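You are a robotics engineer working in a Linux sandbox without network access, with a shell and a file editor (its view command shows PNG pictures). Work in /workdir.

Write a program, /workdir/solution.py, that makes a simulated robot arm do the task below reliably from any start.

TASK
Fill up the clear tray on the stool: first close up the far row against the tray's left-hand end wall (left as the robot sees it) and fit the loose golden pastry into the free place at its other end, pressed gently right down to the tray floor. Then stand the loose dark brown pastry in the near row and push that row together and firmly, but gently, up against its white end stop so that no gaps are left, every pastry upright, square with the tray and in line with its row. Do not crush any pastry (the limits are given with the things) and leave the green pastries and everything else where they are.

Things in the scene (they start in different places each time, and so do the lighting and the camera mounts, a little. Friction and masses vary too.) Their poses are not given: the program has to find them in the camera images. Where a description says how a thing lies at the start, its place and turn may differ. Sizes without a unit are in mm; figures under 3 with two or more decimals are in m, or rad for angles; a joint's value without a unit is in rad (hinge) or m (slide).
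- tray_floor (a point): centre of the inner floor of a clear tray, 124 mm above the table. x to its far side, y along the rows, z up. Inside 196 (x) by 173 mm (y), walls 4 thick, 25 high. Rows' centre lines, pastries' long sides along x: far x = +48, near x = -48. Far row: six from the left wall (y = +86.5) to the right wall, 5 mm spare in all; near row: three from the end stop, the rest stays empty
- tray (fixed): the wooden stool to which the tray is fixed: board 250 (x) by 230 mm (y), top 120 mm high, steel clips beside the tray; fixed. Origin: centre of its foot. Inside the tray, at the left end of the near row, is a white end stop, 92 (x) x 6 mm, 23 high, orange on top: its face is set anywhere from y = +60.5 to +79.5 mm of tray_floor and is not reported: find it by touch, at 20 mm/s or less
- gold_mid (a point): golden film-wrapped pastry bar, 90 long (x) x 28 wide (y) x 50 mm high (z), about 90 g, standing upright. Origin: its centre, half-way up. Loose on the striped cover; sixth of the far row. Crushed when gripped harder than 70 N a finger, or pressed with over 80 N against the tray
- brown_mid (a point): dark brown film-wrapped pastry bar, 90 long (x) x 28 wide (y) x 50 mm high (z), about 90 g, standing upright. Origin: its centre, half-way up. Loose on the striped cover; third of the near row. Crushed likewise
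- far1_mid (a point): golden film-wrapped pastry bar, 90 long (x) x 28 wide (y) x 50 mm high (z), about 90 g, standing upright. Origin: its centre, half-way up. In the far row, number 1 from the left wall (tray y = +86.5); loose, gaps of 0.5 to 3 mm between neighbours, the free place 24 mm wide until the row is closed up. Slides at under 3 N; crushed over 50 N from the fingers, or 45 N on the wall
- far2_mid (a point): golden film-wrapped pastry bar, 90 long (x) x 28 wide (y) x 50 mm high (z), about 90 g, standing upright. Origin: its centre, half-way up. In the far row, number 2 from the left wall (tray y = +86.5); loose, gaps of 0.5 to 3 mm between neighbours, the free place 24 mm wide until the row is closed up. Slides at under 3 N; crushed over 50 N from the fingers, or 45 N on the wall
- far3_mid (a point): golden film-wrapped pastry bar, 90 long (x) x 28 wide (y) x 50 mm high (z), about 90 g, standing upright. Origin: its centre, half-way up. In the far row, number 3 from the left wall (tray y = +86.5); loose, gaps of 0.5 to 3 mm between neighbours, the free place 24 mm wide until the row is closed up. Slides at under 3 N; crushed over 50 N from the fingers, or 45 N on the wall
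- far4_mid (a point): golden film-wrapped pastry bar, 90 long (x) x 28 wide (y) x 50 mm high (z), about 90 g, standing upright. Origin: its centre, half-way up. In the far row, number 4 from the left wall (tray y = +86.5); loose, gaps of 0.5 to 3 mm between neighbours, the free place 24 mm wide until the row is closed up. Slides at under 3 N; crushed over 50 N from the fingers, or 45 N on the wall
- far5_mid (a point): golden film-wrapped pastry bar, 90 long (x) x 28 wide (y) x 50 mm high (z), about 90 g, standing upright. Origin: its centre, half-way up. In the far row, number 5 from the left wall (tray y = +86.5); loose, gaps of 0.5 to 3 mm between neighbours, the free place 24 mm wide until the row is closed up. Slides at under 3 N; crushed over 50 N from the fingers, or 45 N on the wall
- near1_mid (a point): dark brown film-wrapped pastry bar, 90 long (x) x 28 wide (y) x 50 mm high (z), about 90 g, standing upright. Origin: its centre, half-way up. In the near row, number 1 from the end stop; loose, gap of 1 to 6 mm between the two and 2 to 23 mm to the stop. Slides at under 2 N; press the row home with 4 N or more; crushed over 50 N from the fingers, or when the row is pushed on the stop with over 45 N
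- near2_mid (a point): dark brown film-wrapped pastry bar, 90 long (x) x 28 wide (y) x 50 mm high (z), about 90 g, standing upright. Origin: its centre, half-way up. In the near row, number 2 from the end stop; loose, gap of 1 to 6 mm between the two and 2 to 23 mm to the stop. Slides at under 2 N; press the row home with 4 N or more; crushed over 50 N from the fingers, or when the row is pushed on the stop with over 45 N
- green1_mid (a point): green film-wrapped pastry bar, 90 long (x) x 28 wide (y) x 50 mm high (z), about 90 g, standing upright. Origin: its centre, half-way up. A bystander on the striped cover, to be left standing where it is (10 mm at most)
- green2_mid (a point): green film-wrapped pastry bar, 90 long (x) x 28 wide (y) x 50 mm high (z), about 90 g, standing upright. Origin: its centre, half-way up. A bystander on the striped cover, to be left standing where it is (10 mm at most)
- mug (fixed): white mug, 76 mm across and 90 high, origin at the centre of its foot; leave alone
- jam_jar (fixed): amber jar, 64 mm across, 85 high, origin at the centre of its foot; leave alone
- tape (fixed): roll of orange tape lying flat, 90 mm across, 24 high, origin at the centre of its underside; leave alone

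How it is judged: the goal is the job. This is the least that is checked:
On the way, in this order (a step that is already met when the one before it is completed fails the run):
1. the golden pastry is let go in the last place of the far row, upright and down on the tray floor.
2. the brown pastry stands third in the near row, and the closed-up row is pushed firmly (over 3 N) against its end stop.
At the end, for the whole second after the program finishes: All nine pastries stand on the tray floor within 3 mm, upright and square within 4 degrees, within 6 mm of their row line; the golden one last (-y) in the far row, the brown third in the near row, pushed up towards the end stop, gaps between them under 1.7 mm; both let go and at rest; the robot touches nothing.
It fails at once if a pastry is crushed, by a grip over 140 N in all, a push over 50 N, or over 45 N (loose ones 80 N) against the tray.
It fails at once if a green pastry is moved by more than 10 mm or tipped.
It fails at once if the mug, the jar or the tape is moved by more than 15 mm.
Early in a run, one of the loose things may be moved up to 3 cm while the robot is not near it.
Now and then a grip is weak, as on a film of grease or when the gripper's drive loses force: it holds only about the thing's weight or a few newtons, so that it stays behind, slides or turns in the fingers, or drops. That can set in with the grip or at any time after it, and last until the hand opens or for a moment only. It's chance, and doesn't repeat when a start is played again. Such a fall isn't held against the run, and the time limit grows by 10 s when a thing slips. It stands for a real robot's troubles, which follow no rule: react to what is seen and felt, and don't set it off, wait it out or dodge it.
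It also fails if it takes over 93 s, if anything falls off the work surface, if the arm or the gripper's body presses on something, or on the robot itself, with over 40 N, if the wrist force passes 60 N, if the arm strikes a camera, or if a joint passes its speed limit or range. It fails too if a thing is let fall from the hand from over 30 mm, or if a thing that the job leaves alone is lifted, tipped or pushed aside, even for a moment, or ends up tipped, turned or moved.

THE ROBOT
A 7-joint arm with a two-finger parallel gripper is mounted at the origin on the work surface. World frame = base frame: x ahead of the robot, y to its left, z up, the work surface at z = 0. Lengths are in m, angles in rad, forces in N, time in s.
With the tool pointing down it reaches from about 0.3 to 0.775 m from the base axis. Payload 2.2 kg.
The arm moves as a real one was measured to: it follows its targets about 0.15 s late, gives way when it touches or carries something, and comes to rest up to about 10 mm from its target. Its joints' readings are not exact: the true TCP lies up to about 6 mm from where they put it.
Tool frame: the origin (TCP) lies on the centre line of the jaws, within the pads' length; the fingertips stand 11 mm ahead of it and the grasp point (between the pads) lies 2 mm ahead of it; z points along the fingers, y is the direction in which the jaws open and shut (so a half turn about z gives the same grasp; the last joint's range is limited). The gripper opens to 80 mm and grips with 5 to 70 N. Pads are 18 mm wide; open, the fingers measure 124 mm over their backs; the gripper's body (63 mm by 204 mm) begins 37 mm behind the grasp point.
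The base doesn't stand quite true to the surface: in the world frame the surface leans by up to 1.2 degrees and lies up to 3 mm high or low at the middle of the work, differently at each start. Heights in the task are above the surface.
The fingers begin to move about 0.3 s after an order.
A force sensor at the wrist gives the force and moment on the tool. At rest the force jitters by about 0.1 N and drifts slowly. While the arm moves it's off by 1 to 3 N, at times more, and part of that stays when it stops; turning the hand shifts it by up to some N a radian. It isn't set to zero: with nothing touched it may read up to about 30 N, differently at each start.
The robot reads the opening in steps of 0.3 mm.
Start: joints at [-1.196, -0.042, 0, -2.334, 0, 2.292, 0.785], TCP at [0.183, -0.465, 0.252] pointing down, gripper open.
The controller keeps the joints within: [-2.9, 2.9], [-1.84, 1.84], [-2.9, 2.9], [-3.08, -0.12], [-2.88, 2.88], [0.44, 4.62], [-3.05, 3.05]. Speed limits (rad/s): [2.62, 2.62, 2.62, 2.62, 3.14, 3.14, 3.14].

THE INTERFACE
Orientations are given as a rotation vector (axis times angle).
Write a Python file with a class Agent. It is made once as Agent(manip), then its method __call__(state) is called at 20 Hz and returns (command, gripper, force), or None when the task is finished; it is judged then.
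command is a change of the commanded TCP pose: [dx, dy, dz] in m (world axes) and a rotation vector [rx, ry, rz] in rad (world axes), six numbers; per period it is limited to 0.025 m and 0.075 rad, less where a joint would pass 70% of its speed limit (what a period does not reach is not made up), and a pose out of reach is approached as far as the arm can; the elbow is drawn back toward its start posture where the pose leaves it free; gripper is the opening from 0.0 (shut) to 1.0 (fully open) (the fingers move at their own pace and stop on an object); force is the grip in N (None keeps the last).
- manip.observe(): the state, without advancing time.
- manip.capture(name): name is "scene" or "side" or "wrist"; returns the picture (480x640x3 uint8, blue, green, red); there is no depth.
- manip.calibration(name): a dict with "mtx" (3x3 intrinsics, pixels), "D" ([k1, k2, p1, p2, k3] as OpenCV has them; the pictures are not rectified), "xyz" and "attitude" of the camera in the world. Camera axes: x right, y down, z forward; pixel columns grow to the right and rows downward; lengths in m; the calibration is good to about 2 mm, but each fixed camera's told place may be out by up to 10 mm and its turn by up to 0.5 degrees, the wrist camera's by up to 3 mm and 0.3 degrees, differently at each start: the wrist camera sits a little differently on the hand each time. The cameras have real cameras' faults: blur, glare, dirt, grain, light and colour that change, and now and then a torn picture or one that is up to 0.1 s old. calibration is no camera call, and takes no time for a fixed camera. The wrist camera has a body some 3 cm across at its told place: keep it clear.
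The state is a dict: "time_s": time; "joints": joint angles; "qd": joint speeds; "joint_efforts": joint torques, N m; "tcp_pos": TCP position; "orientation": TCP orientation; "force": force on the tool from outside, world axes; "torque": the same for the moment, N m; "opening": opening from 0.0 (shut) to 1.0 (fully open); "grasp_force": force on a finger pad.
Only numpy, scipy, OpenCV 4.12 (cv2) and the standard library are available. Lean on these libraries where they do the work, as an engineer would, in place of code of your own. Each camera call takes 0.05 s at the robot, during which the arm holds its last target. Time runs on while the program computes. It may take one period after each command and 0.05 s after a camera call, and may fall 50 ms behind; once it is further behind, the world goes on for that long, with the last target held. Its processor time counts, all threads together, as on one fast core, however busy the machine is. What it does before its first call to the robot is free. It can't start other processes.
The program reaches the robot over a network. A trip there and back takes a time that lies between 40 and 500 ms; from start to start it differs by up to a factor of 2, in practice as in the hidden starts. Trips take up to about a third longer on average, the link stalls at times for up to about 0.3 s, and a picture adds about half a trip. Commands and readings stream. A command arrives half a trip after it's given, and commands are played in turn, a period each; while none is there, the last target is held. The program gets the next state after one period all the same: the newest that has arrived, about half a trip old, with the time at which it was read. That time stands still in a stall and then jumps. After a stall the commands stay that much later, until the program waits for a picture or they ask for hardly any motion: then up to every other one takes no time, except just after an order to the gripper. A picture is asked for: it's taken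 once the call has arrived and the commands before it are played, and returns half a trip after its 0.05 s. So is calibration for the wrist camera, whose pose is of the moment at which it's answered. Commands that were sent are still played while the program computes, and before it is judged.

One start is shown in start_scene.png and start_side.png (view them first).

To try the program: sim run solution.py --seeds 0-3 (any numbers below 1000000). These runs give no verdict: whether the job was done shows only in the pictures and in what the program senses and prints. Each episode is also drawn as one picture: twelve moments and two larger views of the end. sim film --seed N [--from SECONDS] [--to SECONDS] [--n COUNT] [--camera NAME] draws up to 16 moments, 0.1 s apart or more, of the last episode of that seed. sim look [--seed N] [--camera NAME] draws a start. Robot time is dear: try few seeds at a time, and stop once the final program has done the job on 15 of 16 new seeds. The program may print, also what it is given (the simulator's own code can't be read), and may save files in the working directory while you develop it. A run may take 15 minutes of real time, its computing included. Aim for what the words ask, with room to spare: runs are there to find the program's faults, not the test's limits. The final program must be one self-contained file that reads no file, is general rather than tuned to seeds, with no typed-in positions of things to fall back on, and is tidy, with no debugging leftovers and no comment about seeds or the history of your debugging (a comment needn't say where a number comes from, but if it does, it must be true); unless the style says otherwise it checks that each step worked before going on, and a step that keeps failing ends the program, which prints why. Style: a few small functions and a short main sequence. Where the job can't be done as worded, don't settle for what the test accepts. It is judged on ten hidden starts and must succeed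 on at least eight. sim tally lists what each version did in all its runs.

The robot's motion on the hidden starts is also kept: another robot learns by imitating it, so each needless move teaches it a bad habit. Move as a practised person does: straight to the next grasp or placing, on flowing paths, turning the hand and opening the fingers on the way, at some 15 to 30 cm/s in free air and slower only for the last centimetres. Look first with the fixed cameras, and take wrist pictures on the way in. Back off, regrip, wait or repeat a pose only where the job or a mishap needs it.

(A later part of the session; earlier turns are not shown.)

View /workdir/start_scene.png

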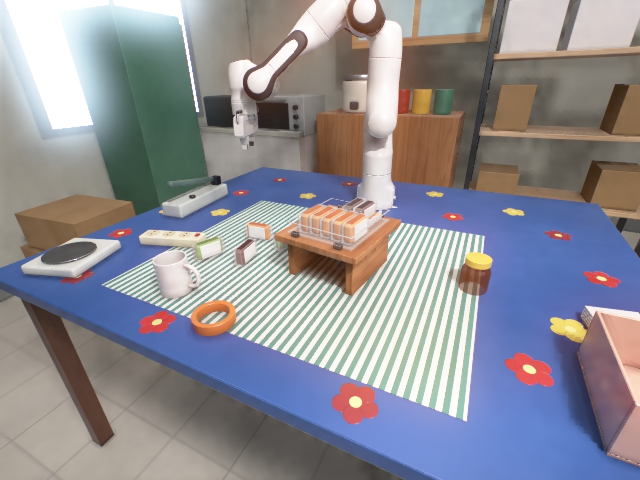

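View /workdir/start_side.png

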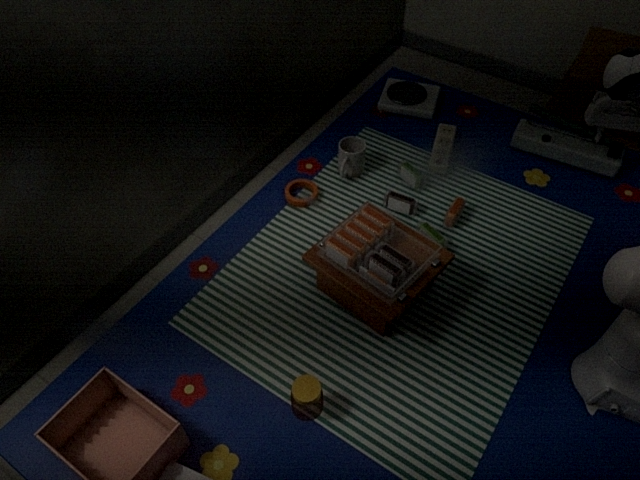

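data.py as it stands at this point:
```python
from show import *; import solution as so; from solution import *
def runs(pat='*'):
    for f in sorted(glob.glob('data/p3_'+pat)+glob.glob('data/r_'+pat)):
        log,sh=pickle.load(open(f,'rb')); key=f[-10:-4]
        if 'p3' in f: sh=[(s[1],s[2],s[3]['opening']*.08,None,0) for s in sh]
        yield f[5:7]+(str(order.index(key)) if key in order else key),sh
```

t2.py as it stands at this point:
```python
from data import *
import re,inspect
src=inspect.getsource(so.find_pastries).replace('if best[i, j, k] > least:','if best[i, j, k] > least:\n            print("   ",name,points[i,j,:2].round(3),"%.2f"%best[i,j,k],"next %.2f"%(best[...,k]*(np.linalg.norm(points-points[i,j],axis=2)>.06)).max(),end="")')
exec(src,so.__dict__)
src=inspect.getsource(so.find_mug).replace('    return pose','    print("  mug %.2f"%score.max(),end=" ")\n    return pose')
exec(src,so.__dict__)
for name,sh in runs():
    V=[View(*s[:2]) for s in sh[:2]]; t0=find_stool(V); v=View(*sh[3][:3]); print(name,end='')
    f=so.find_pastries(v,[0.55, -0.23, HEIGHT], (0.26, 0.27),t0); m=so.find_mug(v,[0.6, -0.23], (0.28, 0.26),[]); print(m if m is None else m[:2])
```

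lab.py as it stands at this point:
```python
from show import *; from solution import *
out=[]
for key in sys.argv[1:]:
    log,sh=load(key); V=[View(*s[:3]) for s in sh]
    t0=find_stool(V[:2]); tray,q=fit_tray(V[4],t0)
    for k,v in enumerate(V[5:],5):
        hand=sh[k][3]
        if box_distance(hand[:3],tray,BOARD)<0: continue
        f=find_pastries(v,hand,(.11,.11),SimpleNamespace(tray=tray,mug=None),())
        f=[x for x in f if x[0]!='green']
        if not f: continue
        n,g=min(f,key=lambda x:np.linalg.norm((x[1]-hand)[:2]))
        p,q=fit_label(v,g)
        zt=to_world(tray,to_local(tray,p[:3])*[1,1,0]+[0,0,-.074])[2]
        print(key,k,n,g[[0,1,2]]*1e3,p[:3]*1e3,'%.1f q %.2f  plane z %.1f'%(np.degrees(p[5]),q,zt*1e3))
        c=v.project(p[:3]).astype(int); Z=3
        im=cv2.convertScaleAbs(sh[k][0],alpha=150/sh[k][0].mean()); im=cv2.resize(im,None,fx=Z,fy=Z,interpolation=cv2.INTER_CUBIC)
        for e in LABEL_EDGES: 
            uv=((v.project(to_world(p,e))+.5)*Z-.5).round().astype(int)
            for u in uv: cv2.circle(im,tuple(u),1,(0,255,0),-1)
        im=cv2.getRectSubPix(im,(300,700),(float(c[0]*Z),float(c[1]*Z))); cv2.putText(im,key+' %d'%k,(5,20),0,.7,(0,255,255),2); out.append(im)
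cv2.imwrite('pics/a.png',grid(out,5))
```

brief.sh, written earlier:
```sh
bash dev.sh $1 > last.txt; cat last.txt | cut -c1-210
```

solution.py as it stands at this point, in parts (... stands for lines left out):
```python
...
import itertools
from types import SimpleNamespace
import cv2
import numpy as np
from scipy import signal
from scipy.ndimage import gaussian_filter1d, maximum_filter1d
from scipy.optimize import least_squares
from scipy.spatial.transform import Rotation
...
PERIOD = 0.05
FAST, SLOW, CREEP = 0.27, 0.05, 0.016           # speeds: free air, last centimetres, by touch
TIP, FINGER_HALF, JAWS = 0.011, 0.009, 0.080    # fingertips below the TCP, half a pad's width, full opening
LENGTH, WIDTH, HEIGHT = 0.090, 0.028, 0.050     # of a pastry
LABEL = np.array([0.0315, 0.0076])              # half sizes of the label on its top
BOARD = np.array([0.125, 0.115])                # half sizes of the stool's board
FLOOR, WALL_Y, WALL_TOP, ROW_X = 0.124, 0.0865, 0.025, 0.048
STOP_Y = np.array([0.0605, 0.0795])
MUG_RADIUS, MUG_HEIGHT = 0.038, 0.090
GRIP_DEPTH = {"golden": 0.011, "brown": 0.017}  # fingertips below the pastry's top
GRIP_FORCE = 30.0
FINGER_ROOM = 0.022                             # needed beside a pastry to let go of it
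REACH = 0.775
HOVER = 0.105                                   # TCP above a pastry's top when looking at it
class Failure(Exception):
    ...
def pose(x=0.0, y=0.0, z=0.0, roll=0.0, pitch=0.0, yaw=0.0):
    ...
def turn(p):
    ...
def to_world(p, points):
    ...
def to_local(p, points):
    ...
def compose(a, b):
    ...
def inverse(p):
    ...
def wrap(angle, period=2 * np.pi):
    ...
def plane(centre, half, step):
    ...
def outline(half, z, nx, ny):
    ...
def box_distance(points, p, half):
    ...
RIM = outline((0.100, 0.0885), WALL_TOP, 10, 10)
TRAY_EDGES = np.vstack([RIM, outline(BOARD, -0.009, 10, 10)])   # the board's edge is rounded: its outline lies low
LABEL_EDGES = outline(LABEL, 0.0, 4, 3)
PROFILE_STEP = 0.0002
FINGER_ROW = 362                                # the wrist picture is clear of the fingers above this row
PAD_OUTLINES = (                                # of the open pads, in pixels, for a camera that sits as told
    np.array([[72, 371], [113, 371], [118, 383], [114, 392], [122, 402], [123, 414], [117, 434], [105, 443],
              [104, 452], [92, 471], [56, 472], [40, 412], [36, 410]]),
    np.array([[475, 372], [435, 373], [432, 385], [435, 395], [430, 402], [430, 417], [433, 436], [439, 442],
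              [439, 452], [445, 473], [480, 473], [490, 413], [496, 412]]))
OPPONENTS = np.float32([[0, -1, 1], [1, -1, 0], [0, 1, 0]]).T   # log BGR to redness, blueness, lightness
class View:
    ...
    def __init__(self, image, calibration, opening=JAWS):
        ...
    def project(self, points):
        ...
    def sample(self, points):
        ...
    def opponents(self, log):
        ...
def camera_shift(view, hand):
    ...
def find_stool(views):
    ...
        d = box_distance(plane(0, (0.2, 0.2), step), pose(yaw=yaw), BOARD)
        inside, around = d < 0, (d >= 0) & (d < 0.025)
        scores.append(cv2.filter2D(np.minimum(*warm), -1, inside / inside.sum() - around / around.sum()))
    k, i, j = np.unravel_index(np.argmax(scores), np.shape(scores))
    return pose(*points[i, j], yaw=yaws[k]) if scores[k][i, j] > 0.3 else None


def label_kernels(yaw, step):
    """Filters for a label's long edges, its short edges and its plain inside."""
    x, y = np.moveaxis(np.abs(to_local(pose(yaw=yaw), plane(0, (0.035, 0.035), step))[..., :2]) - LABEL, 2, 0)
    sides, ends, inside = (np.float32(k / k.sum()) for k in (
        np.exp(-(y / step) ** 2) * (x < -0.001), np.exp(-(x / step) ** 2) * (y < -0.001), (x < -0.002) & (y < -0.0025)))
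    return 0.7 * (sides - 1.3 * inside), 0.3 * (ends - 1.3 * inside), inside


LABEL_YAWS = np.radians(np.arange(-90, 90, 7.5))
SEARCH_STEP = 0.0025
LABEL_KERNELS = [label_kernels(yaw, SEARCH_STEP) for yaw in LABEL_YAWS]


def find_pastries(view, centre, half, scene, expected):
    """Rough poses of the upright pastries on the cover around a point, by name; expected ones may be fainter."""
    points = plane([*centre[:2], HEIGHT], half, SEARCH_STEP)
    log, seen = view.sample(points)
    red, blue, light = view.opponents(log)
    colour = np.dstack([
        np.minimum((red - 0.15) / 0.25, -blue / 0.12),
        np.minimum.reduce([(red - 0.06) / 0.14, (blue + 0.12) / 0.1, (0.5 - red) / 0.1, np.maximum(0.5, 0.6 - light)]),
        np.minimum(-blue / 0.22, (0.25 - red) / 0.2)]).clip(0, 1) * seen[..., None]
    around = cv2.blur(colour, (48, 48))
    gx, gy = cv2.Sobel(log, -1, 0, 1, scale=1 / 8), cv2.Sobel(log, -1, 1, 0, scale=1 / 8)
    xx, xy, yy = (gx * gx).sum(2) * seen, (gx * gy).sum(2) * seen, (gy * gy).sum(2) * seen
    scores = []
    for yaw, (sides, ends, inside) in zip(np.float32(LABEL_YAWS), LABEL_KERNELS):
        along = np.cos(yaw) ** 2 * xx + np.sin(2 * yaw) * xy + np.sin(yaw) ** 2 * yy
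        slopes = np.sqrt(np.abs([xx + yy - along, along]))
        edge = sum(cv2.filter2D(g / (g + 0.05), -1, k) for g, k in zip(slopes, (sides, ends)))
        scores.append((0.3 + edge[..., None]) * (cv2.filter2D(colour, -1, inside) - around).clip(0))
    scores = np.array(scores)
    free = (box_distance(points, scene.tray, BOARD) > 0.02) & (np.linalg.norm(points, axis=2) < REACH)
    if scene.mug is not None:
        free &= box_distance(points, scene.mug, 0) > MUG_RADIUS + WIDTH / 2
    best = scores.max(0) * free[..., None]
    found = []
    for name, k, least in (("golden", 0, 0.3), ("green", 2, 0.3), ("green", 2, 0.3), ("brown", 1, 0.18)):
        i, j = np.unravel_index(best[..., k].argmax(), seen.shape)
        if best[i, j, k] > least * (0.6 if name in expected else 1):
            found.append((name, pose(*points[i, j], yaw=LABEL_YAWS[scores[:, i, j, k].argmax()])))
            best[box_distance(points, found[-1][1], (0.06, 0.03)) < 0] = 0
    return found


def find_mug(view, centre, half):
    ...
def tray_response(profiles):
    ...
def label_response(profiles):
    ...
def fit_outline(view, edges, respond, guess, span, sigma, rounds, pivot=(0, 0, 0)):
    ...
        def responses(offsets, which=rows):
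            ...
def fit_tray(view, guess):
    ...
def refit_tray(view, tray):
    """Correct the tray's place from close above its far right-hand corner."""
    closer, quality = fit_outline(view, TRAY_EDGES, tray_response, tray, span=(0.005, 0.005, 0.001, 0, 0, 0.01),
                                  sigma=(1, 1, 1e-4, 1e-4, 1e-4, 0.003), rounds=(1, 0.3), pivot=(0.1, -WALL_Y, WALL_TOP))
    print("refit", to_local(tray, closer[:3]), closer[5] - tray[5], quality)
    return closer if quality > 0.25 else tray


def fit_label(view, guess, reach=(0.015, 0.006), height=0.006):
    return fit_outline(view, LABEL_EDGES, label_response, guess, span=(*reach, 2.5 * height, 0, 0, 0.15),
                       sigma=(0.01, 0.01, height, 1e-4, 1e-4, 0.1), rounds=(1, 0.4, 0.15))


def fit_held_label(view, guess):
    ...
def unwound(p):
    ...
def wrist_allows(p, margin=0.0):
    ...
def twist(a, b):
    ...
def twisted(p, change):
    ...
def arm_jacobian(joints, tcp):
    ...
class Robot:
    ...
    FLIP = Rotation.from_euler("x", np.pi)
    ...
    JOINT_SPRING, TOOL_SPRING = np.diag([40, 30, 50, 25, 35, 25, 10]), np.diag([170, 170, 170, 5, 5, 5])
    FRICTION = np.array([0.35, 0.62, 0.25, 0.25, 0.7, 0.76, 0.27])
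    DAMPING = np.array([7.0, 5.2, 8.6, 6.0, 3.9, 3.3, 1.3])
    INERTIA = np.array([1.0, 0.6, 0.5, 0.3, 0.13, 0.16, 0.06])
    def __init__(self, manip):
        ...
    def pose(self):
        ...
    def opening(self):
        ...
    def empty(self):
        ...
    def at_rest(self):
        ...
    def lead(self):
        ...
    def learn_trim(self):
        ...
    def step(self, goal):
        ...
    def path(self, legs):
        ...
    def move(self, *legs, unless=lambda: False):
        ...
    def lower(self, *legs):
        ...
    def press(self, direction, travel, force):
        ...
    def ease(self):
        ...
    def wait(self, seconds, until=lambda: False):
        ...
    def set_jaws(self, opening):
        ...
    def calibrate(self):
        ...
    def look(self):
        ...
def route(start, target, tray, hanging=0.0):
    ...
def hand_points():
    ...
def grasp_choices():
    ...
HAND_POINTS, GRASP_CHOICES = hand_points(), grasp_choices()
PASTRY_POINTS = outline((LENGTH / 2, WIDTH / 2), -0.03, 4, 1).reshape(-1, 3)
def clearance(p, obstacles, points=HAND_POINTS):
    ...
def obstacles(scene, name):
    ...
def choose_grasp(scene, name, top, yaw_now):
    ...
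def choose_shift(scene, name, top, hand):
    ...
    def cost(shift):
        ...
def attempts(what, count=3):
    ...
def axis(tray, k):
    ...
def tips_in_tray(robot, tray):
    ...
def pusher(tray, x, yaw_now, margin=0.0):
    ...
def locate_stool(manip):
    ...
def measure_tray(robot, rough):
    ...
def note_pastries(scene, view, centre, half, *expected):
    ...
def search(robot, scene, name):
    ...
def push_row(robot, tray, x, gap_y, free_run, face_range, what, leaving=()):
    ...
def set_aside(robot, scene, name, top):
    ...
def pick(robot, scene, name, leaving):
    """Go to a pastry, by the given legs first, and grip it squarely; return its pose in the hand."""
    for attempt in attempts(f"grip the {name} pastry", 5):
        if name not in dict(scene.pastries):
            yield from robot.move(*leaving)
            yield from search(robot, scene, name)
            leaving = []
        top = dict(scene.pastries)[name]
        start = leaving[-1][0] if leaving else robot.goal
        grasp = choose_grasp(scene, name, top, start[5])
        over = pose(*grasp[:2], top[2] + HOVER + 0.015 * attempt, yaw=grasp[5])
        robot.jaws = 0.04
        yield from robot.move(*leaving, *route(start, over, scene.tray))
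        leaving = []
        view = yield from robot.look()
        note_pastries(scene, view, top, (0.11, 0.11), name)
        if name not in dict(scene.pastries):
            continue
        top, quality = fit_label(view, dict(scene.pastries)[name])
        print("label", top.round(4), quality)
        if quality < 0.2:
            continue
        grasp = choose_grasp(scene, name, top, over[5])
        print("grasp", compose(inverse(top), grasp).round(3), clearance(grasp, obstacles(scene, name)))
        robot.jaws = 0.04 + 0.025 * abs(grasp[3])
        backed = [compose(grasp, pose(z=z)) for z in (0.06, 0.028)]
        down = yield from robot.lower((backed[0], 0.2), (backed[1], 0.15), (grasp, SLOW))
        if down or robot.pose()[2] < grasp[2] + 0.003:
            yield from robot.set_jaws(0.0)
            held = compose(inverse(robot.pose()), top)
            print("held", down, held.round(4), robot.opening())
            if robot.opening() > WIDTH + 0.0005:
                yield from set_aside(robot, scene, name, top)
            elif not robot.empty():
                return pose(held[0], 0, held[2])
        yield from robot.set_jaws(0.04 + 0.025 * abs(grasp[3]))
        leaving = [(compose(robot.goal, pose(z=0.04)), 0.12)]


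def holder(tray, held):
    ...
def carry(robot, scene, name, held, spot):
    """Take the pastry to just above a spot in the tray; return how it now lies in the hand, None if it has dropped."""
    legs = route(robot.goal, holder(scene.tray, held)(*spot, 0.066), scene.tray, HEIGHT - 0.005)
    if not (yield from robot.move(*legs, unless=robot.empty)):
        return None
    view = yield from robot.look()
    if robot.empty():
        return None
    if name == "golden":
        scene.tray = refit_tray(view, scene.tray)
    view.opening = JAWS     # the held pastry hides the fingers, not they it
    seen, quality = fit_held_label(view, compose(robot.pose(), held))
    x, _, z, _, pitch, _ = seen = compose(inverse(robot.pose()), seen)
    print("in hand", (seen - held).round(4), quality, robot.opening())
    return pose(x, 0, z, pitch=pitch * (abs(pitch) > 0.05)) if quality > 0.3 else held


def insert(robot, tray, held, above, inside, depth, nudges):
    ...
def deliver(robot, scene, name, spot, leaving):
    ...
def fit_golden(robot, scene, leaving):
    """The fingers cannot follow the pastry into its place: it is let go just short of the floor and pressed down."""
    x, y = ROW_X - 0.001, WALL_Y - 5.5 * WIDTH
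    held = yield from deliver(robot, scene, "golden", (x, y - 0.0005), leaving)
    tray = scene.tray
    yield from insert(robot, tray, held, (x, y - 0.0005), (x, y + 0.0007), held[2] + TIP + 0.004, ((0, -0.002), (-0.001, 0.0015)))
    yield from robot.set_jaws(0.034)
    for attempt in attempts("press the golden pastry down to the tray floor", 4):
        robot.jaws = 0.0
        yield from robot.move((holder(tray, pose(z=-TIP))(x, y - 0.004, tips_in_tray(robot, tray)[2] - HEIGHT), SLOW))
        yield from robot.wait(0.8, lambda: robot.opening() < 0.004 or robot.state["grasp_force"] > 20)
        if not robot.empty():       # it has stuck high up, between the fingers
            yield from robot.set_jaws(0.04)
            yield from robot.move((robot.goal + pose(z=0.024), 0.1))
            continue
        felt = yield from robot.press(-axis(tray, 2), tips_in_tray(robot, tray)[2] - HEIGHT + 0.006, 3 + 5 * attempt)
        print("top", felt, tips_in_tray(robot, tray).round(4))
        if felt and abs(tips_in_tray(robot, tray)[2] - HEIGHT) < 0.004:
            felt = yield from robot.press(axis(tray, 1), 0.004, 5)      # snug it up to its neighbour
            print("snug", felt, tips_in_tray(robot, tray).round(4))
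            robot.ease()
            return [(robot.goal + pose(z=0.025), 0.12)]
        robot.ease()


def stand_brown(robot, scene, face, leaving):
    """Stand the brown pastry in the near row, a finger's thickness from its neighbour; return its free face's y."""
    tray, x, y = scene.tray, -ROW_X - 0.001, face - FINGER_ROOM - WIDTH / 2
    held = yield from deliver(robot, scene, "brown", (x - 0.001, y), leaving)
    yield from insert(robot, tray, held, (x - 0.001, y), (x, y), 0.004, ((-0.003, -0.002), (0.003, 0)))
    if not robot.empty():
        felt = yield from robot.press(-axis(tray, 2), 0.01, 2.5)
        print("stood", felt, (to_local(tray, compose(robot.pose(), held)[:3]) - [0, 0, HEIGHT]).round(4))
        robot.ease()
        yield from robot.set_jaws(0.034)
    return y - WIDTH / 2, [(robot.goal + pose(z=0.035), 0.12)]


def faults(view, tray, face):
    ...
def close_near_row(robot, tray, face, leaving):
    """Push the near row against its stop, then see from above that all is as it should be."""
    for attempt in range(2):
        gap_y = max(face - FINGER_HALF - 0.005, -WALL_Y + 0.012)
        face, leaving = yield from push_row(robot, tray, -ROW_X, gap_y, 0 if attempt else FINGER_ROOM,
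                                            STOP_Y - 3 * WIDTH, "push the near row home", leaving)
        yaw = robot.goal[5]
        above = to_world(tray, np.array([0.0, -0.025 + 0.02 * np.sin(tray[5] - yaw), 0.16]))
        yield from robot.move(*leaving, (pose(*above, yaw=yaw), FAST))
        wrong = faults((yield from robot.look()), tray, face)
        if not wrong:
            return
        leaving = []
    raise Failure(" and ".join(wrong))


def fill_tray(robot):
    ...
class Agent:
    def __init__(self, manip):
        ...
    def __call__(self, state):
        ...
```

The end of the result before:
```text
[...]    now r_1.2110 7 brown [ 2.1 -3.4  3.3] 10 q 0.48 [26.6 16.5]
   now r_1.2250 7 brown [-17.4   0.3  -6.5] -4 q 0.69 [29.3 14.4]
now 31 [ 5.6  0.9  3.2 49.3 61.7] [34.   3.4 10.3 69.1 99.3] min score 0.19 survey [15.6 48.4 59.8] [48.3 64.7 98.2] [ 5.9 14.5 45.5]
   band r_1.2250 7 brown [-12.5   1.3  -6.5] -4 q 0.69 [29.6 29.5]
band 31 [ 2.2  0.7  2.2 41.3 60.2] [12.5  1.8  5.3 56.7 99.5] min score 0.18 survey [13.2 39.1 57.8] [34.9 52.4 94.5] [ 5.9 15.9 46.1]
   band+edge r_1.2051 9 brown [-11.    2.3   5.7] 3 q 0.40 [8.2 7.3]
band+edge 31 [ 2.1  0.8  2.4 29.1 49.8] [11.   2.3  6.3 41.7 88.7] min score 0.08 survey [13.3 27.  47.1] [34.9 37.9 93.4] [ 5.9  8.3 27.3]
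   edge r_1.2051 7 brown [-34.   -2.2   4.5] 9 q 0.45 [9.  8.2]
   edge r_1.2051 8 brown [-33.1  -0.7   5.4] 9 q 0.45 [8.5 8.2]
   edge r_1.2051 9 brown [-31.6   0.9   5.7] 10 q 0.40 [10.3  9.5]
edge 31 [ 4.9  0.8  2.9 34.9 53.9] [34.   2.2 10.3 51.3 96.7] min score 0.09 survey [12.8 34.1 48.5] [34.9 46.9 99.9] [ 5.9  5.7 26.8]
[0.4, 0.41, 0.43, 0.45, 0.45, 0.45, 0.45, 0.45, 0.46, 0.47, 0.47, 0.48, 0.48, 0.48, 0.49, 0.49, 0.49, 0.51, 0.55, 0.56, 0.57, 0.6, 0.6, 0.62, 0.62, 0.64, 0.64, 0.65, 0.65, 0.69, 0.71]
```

```bash
cd /workdir && cat > ed.py <<'E'
s=open('solution.py').read()
def rep(a,b):
    global s
    assert s.count(a)==1,a
    s=s.replace(a,b)
a=s.index('def label_kernels'); b=s.index('LABEL_YAWS = ')
s=s[:a]+'''def label_kernels(yaw, step):
    """Filters for a label's long edges, its short edges and its colour, which glare may leave only in its border."""
    x, y = np.moveaxis(np.abs(to_local(pose(yaw=yaw), plane(0, (0.04, 0.04), step))[..., :2]) - LABEL, 2, 0)
    sides, ends, inside, border = (np.float32(k / k.sum()) for k in (
        np.exp(-(y / step) ** 2) * (x < -0.001), np.exp(-(x / step) ** 2) * (y < -0.001),
        (x < -0.002) & (y < -0.0025), (x < 0.006) & (y < 0.004) & (np.maximum(x, y) > 0)))
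    return 0.7 * (sides - 1.3 * inside), 0.3 * (ends - 1.3 * inside), (inside + border) / 2


'''+s[b:]
rep("for yaw, (sides, ends, inside) in","for yaw, (sides, ends, body) in")
rep("cv2.filter2D(colour, -1, inside)","cv2.filter2D(colour, -1, body)")
rep('(("golden", 0, 0.3), ("green", 2, 0.3), ("green", 2, 0.3), ("brown", 1, 0.18))','(("golden", 0, 0.24), ("green", 2, 0.22), ("green", 2, 0.22), ("brown", 1, 0.18))')
rep("reach=(0.015, 0.006), height=0.006","reach=(0.018, 0.006), height=0.006")
rep("        if quality < 0.2:\n","        if quality < 0.3:\n")
rep('''    return pose(x, 0, z, pitch=pitch * (abs(pitch) > 0.05)) if quality > 0.3 else held
''','''    if quality < 0.3:
        return held
    x = x if abs(x - held[0]) > 0.006 else (x + held[0]) / 2    # unless it has slid, both looks count
    return pose(x + 0.002, 0, z, pitch=pitch * (abs(pitch) > 0.05))     # the label is seen about 2 mm short
''')
rep("x, y = ROW_X - 0.001, WALL_Y","x, y = ROW_X, WALL_Y")
rep("scene.tray, -ROW_X - 0.001, face","scene.tray, -ROW_X, face")
rep("[0.0, -0.025 + 0.02 * np.sin(tray[5] - yaw), 0.16]","[0.0, 0.012 * np.sin(tray[5] - yaw), 0.175]")
open('solution.py','w').write(s)
E
python3 ed.py; cat > t2.py <<'E'
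from data import *
import re,inspect
src=inspect.getsource(so.find_pastries).replace('        if best[i, j, k] > least','        print("  ",name[:2],points[i,j,:2].round(2),"%.2f"%best[i,j,k],"next %.2f"%(best[...,k]*(np.linalg.norm(points-points[i,j],axis=2)>.06)).max(),end="")\n        if best[i, j, k] > least')
exec(src,so.__dict__)
for name,sh in runs():
    if name[0]=='p': continue
    V=[View(*s[:2]) for s in sh[:2]]; t0=find_stool(V); v=View(*sh[3][:3]); print(name,end='')
    m=so.find_mug(v,[0.6, -0.23], (0.28, 0.26)); f=so.find_pastries(v,[0.53, -0.23], (0.25, 0.27),SimpleNamespace(tray=t0,mug=m),('golden','brown')); print(m if m is None else m[:2])
E
python3 t2.py; bash brief.sh 108-113 | grep -v -e label -e "held True" -e refit -e "down True" -e " tray " -e "\[('" 
```

```text
r_1.2051   go [ 0.51 -0.26] 0.50 next 0.12   gr [ 0.64 -0.32] 0.50 next 0.29   gr [ 0.42 -0.15] 0.29 next 0.10   br [ 0.51 -0.14] 0.16 next 0.10[ 0.79 -0.23]
r_1.2110   go [ 0.42 -0.36] 0.41 next 0.09   gr [ 0.6  -0.31] 0.48 next 0.36   gr [ 0.58 -0.12] 0.36 next 0.11   br [ 0.44 -0.17] 0.36 next 0.16[ 0.72 -0.2 ]
r_15   go [ 0.43 -0.32] 0.45 next 0.15   gr [ 0.62 -0.31] 0.52 next 0.38   gr [ 0.64 -0.16] 0.38 next 0.08   br [ 0.56 -0.05] 0.29 next 0.06[ 0.79 -0.2 ]
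r_12   go [ 0.49 -0.2 ] 0.51 next 0.19   gr [ 0.62 -0.25] 0.47 next 0.27   gr [ 0.44 -0.14] 0.27 next 0.07   br [ 0.56 -0.1 ] 0.29 next 0.08[ 0.77 -0.18]
r_0   go [ 0.52 -0.12] 0.22 next 0.14   gr [ 0.6  -0.27] 0.46 next 0.31   gr [ 0.34 -0.17] 0.31 next 0.09   br [ 0.45 -0.24] 0.28 next 0.09[ 0.74 -0.2 ]
r_1.2250   go [ 0.55 -0.1 ] 0.46 next 0.16   gr [ 0.47 -0.32] 0.46 next 0.45   gr [ 0.58 -0.28] 0.45 next 0.10   br [ 0.54 -0.23] 0.42 next 0.06[ 0.73 -0.25]
r_21   go [ 0.51 -0.17] 0.52 next 0.15   gr [ 0.45 -0.12] 0.38 next 0.38   gr [ 0.51 -0.27] 0.38 next 0.10   br [ 0.68 -0.24] 0.25 next 0.07[ 0.8  -0.21]
r_1   go [ 0.58 -0.3 ] 0.52 next 0.16   gr [ 0.56 -0.22] 0.42 next 0.28   gr [ 0.45 -0.16] 0.28 next 0.11   br [ 0.5  -0.09] 0.37 next 0.08[ 0.73 -0.25]
r_1.2421   go [ 0.53 -0.28] 0.48 next 0.16   gr [ 0.43 -0.26] 0.41 next 0.33   gr [ 0.47 -0.1 ] 0.33 next 0.09   br [ 0.59 -0.18] 0.35 next 0.09[ 0.7  -0.18]
r_1.2445   go [ 0.67 -0.21] 0.46 next 0.16   gr [ 0.59 -0.3 ] 0.43 next 0.40   gr [ 0.44 -0.31] 0.40 next 0.10   br [ 0.57 -0.18] 0.34 next 0.13[ 0.78 -0.17]
r_1.2461   go [ 0.5  -0.21] 0.48 next 0.04   gr [ 0.43 -0.28] 0.45 next 0.19   gr [ 0.42 -0.04] 0.19 next 0.06   br [ 0.6  -0.08] 0.40 next 0.13[ 0.72 -0.13]
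r_1.2499   go [ 0.52 -0.2 ] 0.46 next 0.26   gr [ 0.43 -0.32] 0.47 next 0.34   gr [ 0.62 -0.18] 0.34 next 0.09   br [ 0.59 -0.3 ] 0.48 next 0.08[ 0.79 -0.25]
r_1.2559   go [ 0.44 -0.24] 0.33 next 0.14   gr [ 0.57 -0.27] 0.46 next 0.27   gr [ 0.49 -0.12] 0.27 next 0.09   br [ 0.64 -0.18] 0.40 next 0.08[ 0.8  -0.24]
seed 108: ran (47.11 s, 0.95 s of it while the program computed)
  peaks: {'wrist_N': 10.28, 'joint_speed': 0.43}
  printed:
    9.29 pushed True -0.0491
    12.51 grasp [ 0. -0. -0. -0.  0. -0.] 0.0314
    17.57 in hand [-0.0013 -0.0004  0.0019 -0.0001 -0.015   0.0011] 0.6696 0.0276
    19.12 inserted True 0.0478 -0.0674 0.0149 [ 0.0468 -0.0674  0.0538] 0.0276
    20.82 top True [ 0.0479 -0.0726  0.0502]
    21.32 snug False [ 0.0475 -0.0684  0.0503]
    23.54 grasp [-0.     0.    -0.006  0.     0.    -0.   ] 0.0279
    25.83 DIP 5.7037 27.9314
    26.63 DROPPED [ 0.5954 -0.1947  0.1364 -0.0062  0.0117  0.3788]
    29.91 grasp [-0.     0.    -0.006  0.     0.     0.   ] 0.0283
    34.66 DIP 13.2524 27.6343
    35.17 in hand [ 0.0012 -0.0003  0.0002 -0.0002  0.0006 -0.0038] 0.6855 0.0276
    36.98 inserted True -0.0485 -0.0392 0.0053 [-0.0505 -0.0392  0.0398] 0.0276
    37.58 stood True [-0.0479 -0.0385 -0.0005]
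    43.83 pushed True -0.0177
    45.69 final [-0.0466 -0.0488 -0.0496  0.0497] [-0.0088  0.0195  0.0468 -0.069 ] [ 0.2035 -0.6848  1.6964 -0.8798] [0.63, 0.58, 0.45, 0.38]
    45.69 gap 0.0011
    45.69 key 1.2217
seed 109: ran (41.76 s, 0.65 s of it while the program computed)
  peaks: {'wrist_N': 11.49, 'joint_speed': 0.4}
  printed:
    9.87 pushed True -0.0492
    13.25 grasp [ 0. -0. -0. -0.  0.  0.] 0.0402
    18.61 in hand [ 0.0002  0.0005  0.0023 -0.0001  0.0004 -0.0059] 0.6586 0.0276
    20.11 inserted True 0.0482 -0.0684 0.0199 [ 0.0465 -0.0685  0.0559] 0.0276
    21.86 top True [ 0.0476 -0.0719  0.0506]
    22.36 snug False [ 0.0467 -0.0674  0.0506]
    24.82 grasp [-0.     0.    -0.006 -0.     0.    -0.   ] 0.0364
    29.83 in hand [-0.0022  0.0007 -0.0037 -0.0001 -0.0004 -0.0052] 0.7476 0.0279
    31.48 inserted True -0.0482 -0.0378 0.0052 [-0.0493 -0.0378  0.0424] 0.0279
    32.23 stood True [-0.0478 -0.0371 -0.0041]
    38.23 pushed True -0.0188
    40.35 final [-0.0424 -0.0459 -0.0449  0.0533] [-0.0088  0.0208  0.049  -0.0688] [-1.6141  0.85    0.6271 -0.5824] [0.36, 0.47, 0.61, 0.38]
    40.35 gap 0.0006
    40.35 key 1.2311
seed 110: ran (42.64 s, 0.68 s of it while the program computed)
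  peaks: {'wrist_N': 11.85, 'joint_speed': 0.39}
  printed:
    9.19 pushed True -0.0481
    12.66 grasp [-0.    -0.     0.     0.     0.    -3.142] 0.0323
    18.65 in hand [-0.0034  0.0001 -0.003  -0.     -0.0014  0.0018] 0.6049 0.0276
    20.15 inserted True 0.0477 -0.0671 0.013 [ 0.0471 -0.0671  0.0548] 0.0276
    21.95 top True [ 0.0478 -0.0719  0.0506]
    22.40 snug True [ 0.0482 -0.0705  0.0505]
    24.49 grasp [ 0.     0.    -0.006 -0.     0.    -0.   ] 0.0245
    29.77 in hand [-0.0017  0.0002  0.0024 -0.     -0.0116  0.0023] 0.756 0.0276
    31.93 inserted True -0.0486 -0.0377 0.0064 [-0.0497 -0.0377  0.0389] 0.0276
    32.77 stood True [-0.0477 -0.0376 -0.0024]
    39.33 pushed True -0.0099
    41.22 final [-0.0474 -0.0479 -0.0488  0.0436] [-0.0001  0.0279  0.0559 -0.0703] [-0.7668 -1.0772 -0.1453 -1.2625] [0.56, 0.59, 0.67, 0.44]
    41.22 gap 0.0001
    41.22 key 1.2042
seed 111: ran (42.54 s, 0.66 s of it while the program computed)
  peaks: {'wrist_N': 11.12, 'joint_speed': 0.47}
  printed:
    9.59 pushed True -0.0491
    12.89 grasp [ 0. -0.  0. -0.  0. -0.] 0.0404
    17.78 in hand [-0.0018  0.0007 -0.0026 -0.      0.0014 -0.0049] 0.623 0.0276
    19.28 inserted True 0.0478 -0.0683 0.0131 [ 0.0465 -0.0684  0.0543] 0.0276
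    21.03 top True [ 0.0479 -0.072   0.0497]
    21.48 snug True [ 0.0481 -0.071   0.0496]
    23.68 grasp [-0.012  0.    -0.006  0.     0.     0.   ] 0.0091
    29.32 in hand [ 0.0047  0.0008  0.01    0.     -0.0221 -0.004 ] 0.7226 0.0276
    31.32 inserted True -0.0486 -0.0379 0.0055 [-0.0651 -0.0377  0.0292] 0.0276
    32.12 stood True [-0.0478 -0.0375 -0.0035]
    39.17 pushed True -0.0042
    41.11 final [-0.0449 -0.049  -0.046   0.0463] [ 0.0044  0.0321  0.0608 -0.0694] [ 0.1225 -0.3996 -0.1847  0.2331] [0.65, 0.56, 0.51, 0.47]
    41.11 gap 0.0004
    41.11 key 1.2277
seed 112: ran (39.04 s, 0.56 s of it while the program computed)
  peaks: {'wrist_N': 13.74, 'joint_speed': 0.4}
  printed:
    9.17 pushed True -0.0489
    12.06 grasp [ 0.  0. -0. -0.  0. -0.] 0.0356
    17.02 in hand [-0.0038  0.0003 -0.0002 -0.     -0.012   0.0033] 0.6323 0.0276
    18.52 inserted True 0.0477 -0.0675 0.016 [ 0.0471 -0.0675  0.0555] 0.0276
    20.17 top True [ 0.0479 -0.0723  0.0506]
    20.62 snug False [ 0.0472 -0.0683  0.0506]
    23.08 grasp [ 0.     0.    -0.006 -0.     0.     0.   ] 0.0302
    28.25 in hand [0.0005 0.0001 0.0008 0.     0.0033 0.0112] 0.6542 0.0276
    30.00 inserted True -0.0483 -0.0605 0.0054 [-0.0505 -0.0605  0.0379] 0.0276
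    30.55 stood True [-0.0481 -0.06   -0.001 ]
    33.45 down False -0.0752 0.0491
    34.35 down False -0.0809 0.0476
    37.70 pushed True -0.0463
    37.70 Stopped: could not push the near row home.
    37.70 key 1.2343
seed 113: ran (42.61 s, 0.66 s of it while the program computed)
  peaks: {'wrist_N': 10.94, 'joint_speed': 0.43}
  printed:
    9.63 pushed True -0.0489
    12.94 grasp [ 0. -0. -0.  0.  0.  0.] 0.0385
    17.52 in hand [ 0.0002 -0.0003  0.0008  0.     -0.0042  0.0016] 0.6169 0.0276
    19.02 inserted True 0.048 -0.0676 0.016 [ 0.0468 -0.0677  0.0552] 0.0276
    20.77 top True [ 0.0479 -0.0731  0.0498]
    21.32 snug False [ 0.0473 -0.0679  0.0499]
    24.51 grasp [ 0.     0.    -0.006  0.     0.     0.   ] 0.0293
    30.29 in hand [ 0.0007  0.0004  0.0018  0.0001 -0.0118 -0.0089] 0.6657 0.0276
    32.04 inserted True -0.048 -0.038 0.0059 [-0.0505 -0.038   0.0365] 0.0276
    32.54 stood True [-0.0481 -0.0373 -0.0003]
    39.24 pushed True -0.0065
    41.18 final [-0.0463 -0.0485 -0.0488  0.0487] [ 0.0036  0.0317  0.0595 -0.0674] [ 0.3364  0.4121  0.3101 -0.4795] [0.54, 0.45, 0.5, 0.53]
    41.18 gap 0.0002
    41.18 key 1.2443
6 run
```

```bash
cd /workdir && python3 lab.py 1.2277 1.2311 1.2042 1.2343 1.2217| head -12; cat > fin.py <<'E'
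from data import *
np.set_printoptions(precision=1,suppress=True,linewidth=170)
so.print=lambda *a:0
for key in sys.argv[1:]:
    log,sh=load(key); V=[View(*s[:3]) for s in sh]; t0=find_stool(V[:2]); tray,q=fit_tray(V[4],t0); v=V[-1]
    t,q=fit_outline(v,TRAY_EDGES,tray_response,tray,(.006,.006,.004,0,0,.02),(1,1,.003,.003,.003,.01),(1,.3))
    t2=so.refit_tray(v,tray)
    far=np.array([to_local(t2,fit_label(v,compose(t2,pose(.048,-.0675+.028*k+.002,.05)),(.012,.006),.001)[0][:3])[0] for k in range(6)])*1e3
    near=[to_local(t2,max((fit_label(v,compose(t2,pose(-.048,y+d,.05)),(.012,.006),.001) for d in (-.006,.006)),key=lambda f:f[1])[0][:3])[0]*1e3 for y in (0,.028,.056)]
    print(key,to_local(tray,t[:3])*1e3,'%.2f'%q,to_local(tray,t2[:3])*1e3,'far',far,'near',np.array(near))
E
python3 fin.py 1.2421 1.2499 1.2250 1.2051 1.2445 1.2217 1.2311 1.2042 1.2277 1.2443
```

View /workdir/pics/a.png

```text
1.2277 5 golden [ 365.44 -234.5    50.  ] [ 368.25 -233.51   56.38] -1.3 q 0.46  plane z 57.5
1.2277 7 brown [ 578.95 -120.65   50.  ] [ 580.13 -122.71   43.51] 71.7 q 0.46  plane z 57.6
1.2311 5 golden [ 660.49 -190.85   50.  ] [ 663.12 -190.91   56.32] -11.4 q 0.43  plane z 57.7
1.2311 7 brown [ 549.34 -114.56   50.  ] [ 550.21 -114.61   58.57] 24.2 q 0.54  plane z 55.9
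1.2042 5 golden [ 372.27 -319.68   50.  ] [ 372.7  -320.13   48.34] 43.8 q 0.58  plane z 52.8
1.2042 7 brown [ 524.21 -210.61   50.  ] [ 523.8  -211.21   46.46] -44.6 q 0.69  plane z 53.3
1.2343 5 golden [ 597.51 -230.83   50.  ] [ 597.51 -230.6    51.71] -65.3 q 0.50  plane z 52.5
1.2343 7 brown [ 526.02 -314.45   50.  ] [ 526.1  -314.23   52.23] 7.4 q 0.67  plane z 52.5
1.2217 5 golden [420.5 -78.8  50. ] [421.07 -78.86  47.45] -21.8 q 0.50  plane z 54.1
1.2217 7 brown [ 594.89 -193.86   50.  ] [ 593.59 -193.42   49.84] 21.2 q 0.67  plane z 56.3
1.2217 8 brown [ 595.58 -199.91   50.  ] [ 592.97 -201.35   41.53] 20.6 q 0.55  plane z 56.3
1.2217 9 brown [ 596.27 -196.64   50.  ] [ 595.43 -195.85   50.37] 21.1 q 0.66  plane z 56.3
1.2421 [-0.8  0.1  1.6] 0.50 [-0.3  0.1  0.1] far [51.1 48.2 45.8 46.5 47.5 45. ] near [-47.4 -48.3 -49.1]
1.2499 [ 0.2 -0.3  0.6] 0.47 [ 0.4 -0.3  0.1] far [52.1 47.9 46.3 48.3 47.6 46.9] near [-47.8 -47.3 -46.5]
1.2250 [0.2 0.2 1.3] 0.48 [0.3 0.1 0.1] far [52.4 50.8 47.9 46.1 48.6 47.6] near [-46.6 -49.5 -49.6]
1.2051 [-0.4 -0.2  1.8] 0.53 [-0.2 -0.4  0. ] far [50.5 46.9 48.5 48.3 46.5 48.1] near [-44.7 -48.7 -52.1]
1.2445 [ 0.3 -0.1  0.5] 0.52 [ 0.6 -0.2  0. ] far [48.8 46.5 46.8 46.  45.8 47.3] near [-45.8 -49.9 -47.9]
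1.2217 [-0.8 -0.6  0.7] 0.44 [-0.3 -0.6  0. ] far [48.9 46.7 46.7 46.8 46.8 44.7] near [-47.8 -50.  -50.4]
1.2311 [1.6 0.9 0.4] 0.43 [1.8 0.8 0. ] far [50.7 48.4 49.8 47.5 46.5 47. ] near [-44.9 -48.3 -47.3]
1.2042 [-0.6  0.4  0.8] 0.47 [-0.3  0.2  0. ] far [43.  48.9 47.  44.4 44.3 45.3] near [-48.8 -49.5 -50.3]
1.2277 [ 0.2 -1.5  0.5] 0.49 [ 0.5 -1.4  0. ] far [45.3 47.9 46.1 45.5 46.2 48.7] near [-45.8 -49.6 -46.6]
1.2443 [1.4 0.1 0.7] 0.44 [ 1.7 -0.1  0.1] far [46.8 50.1 49.2 47.1 45.9 47.2] near [-47.9 -50.1 -50.2]
```

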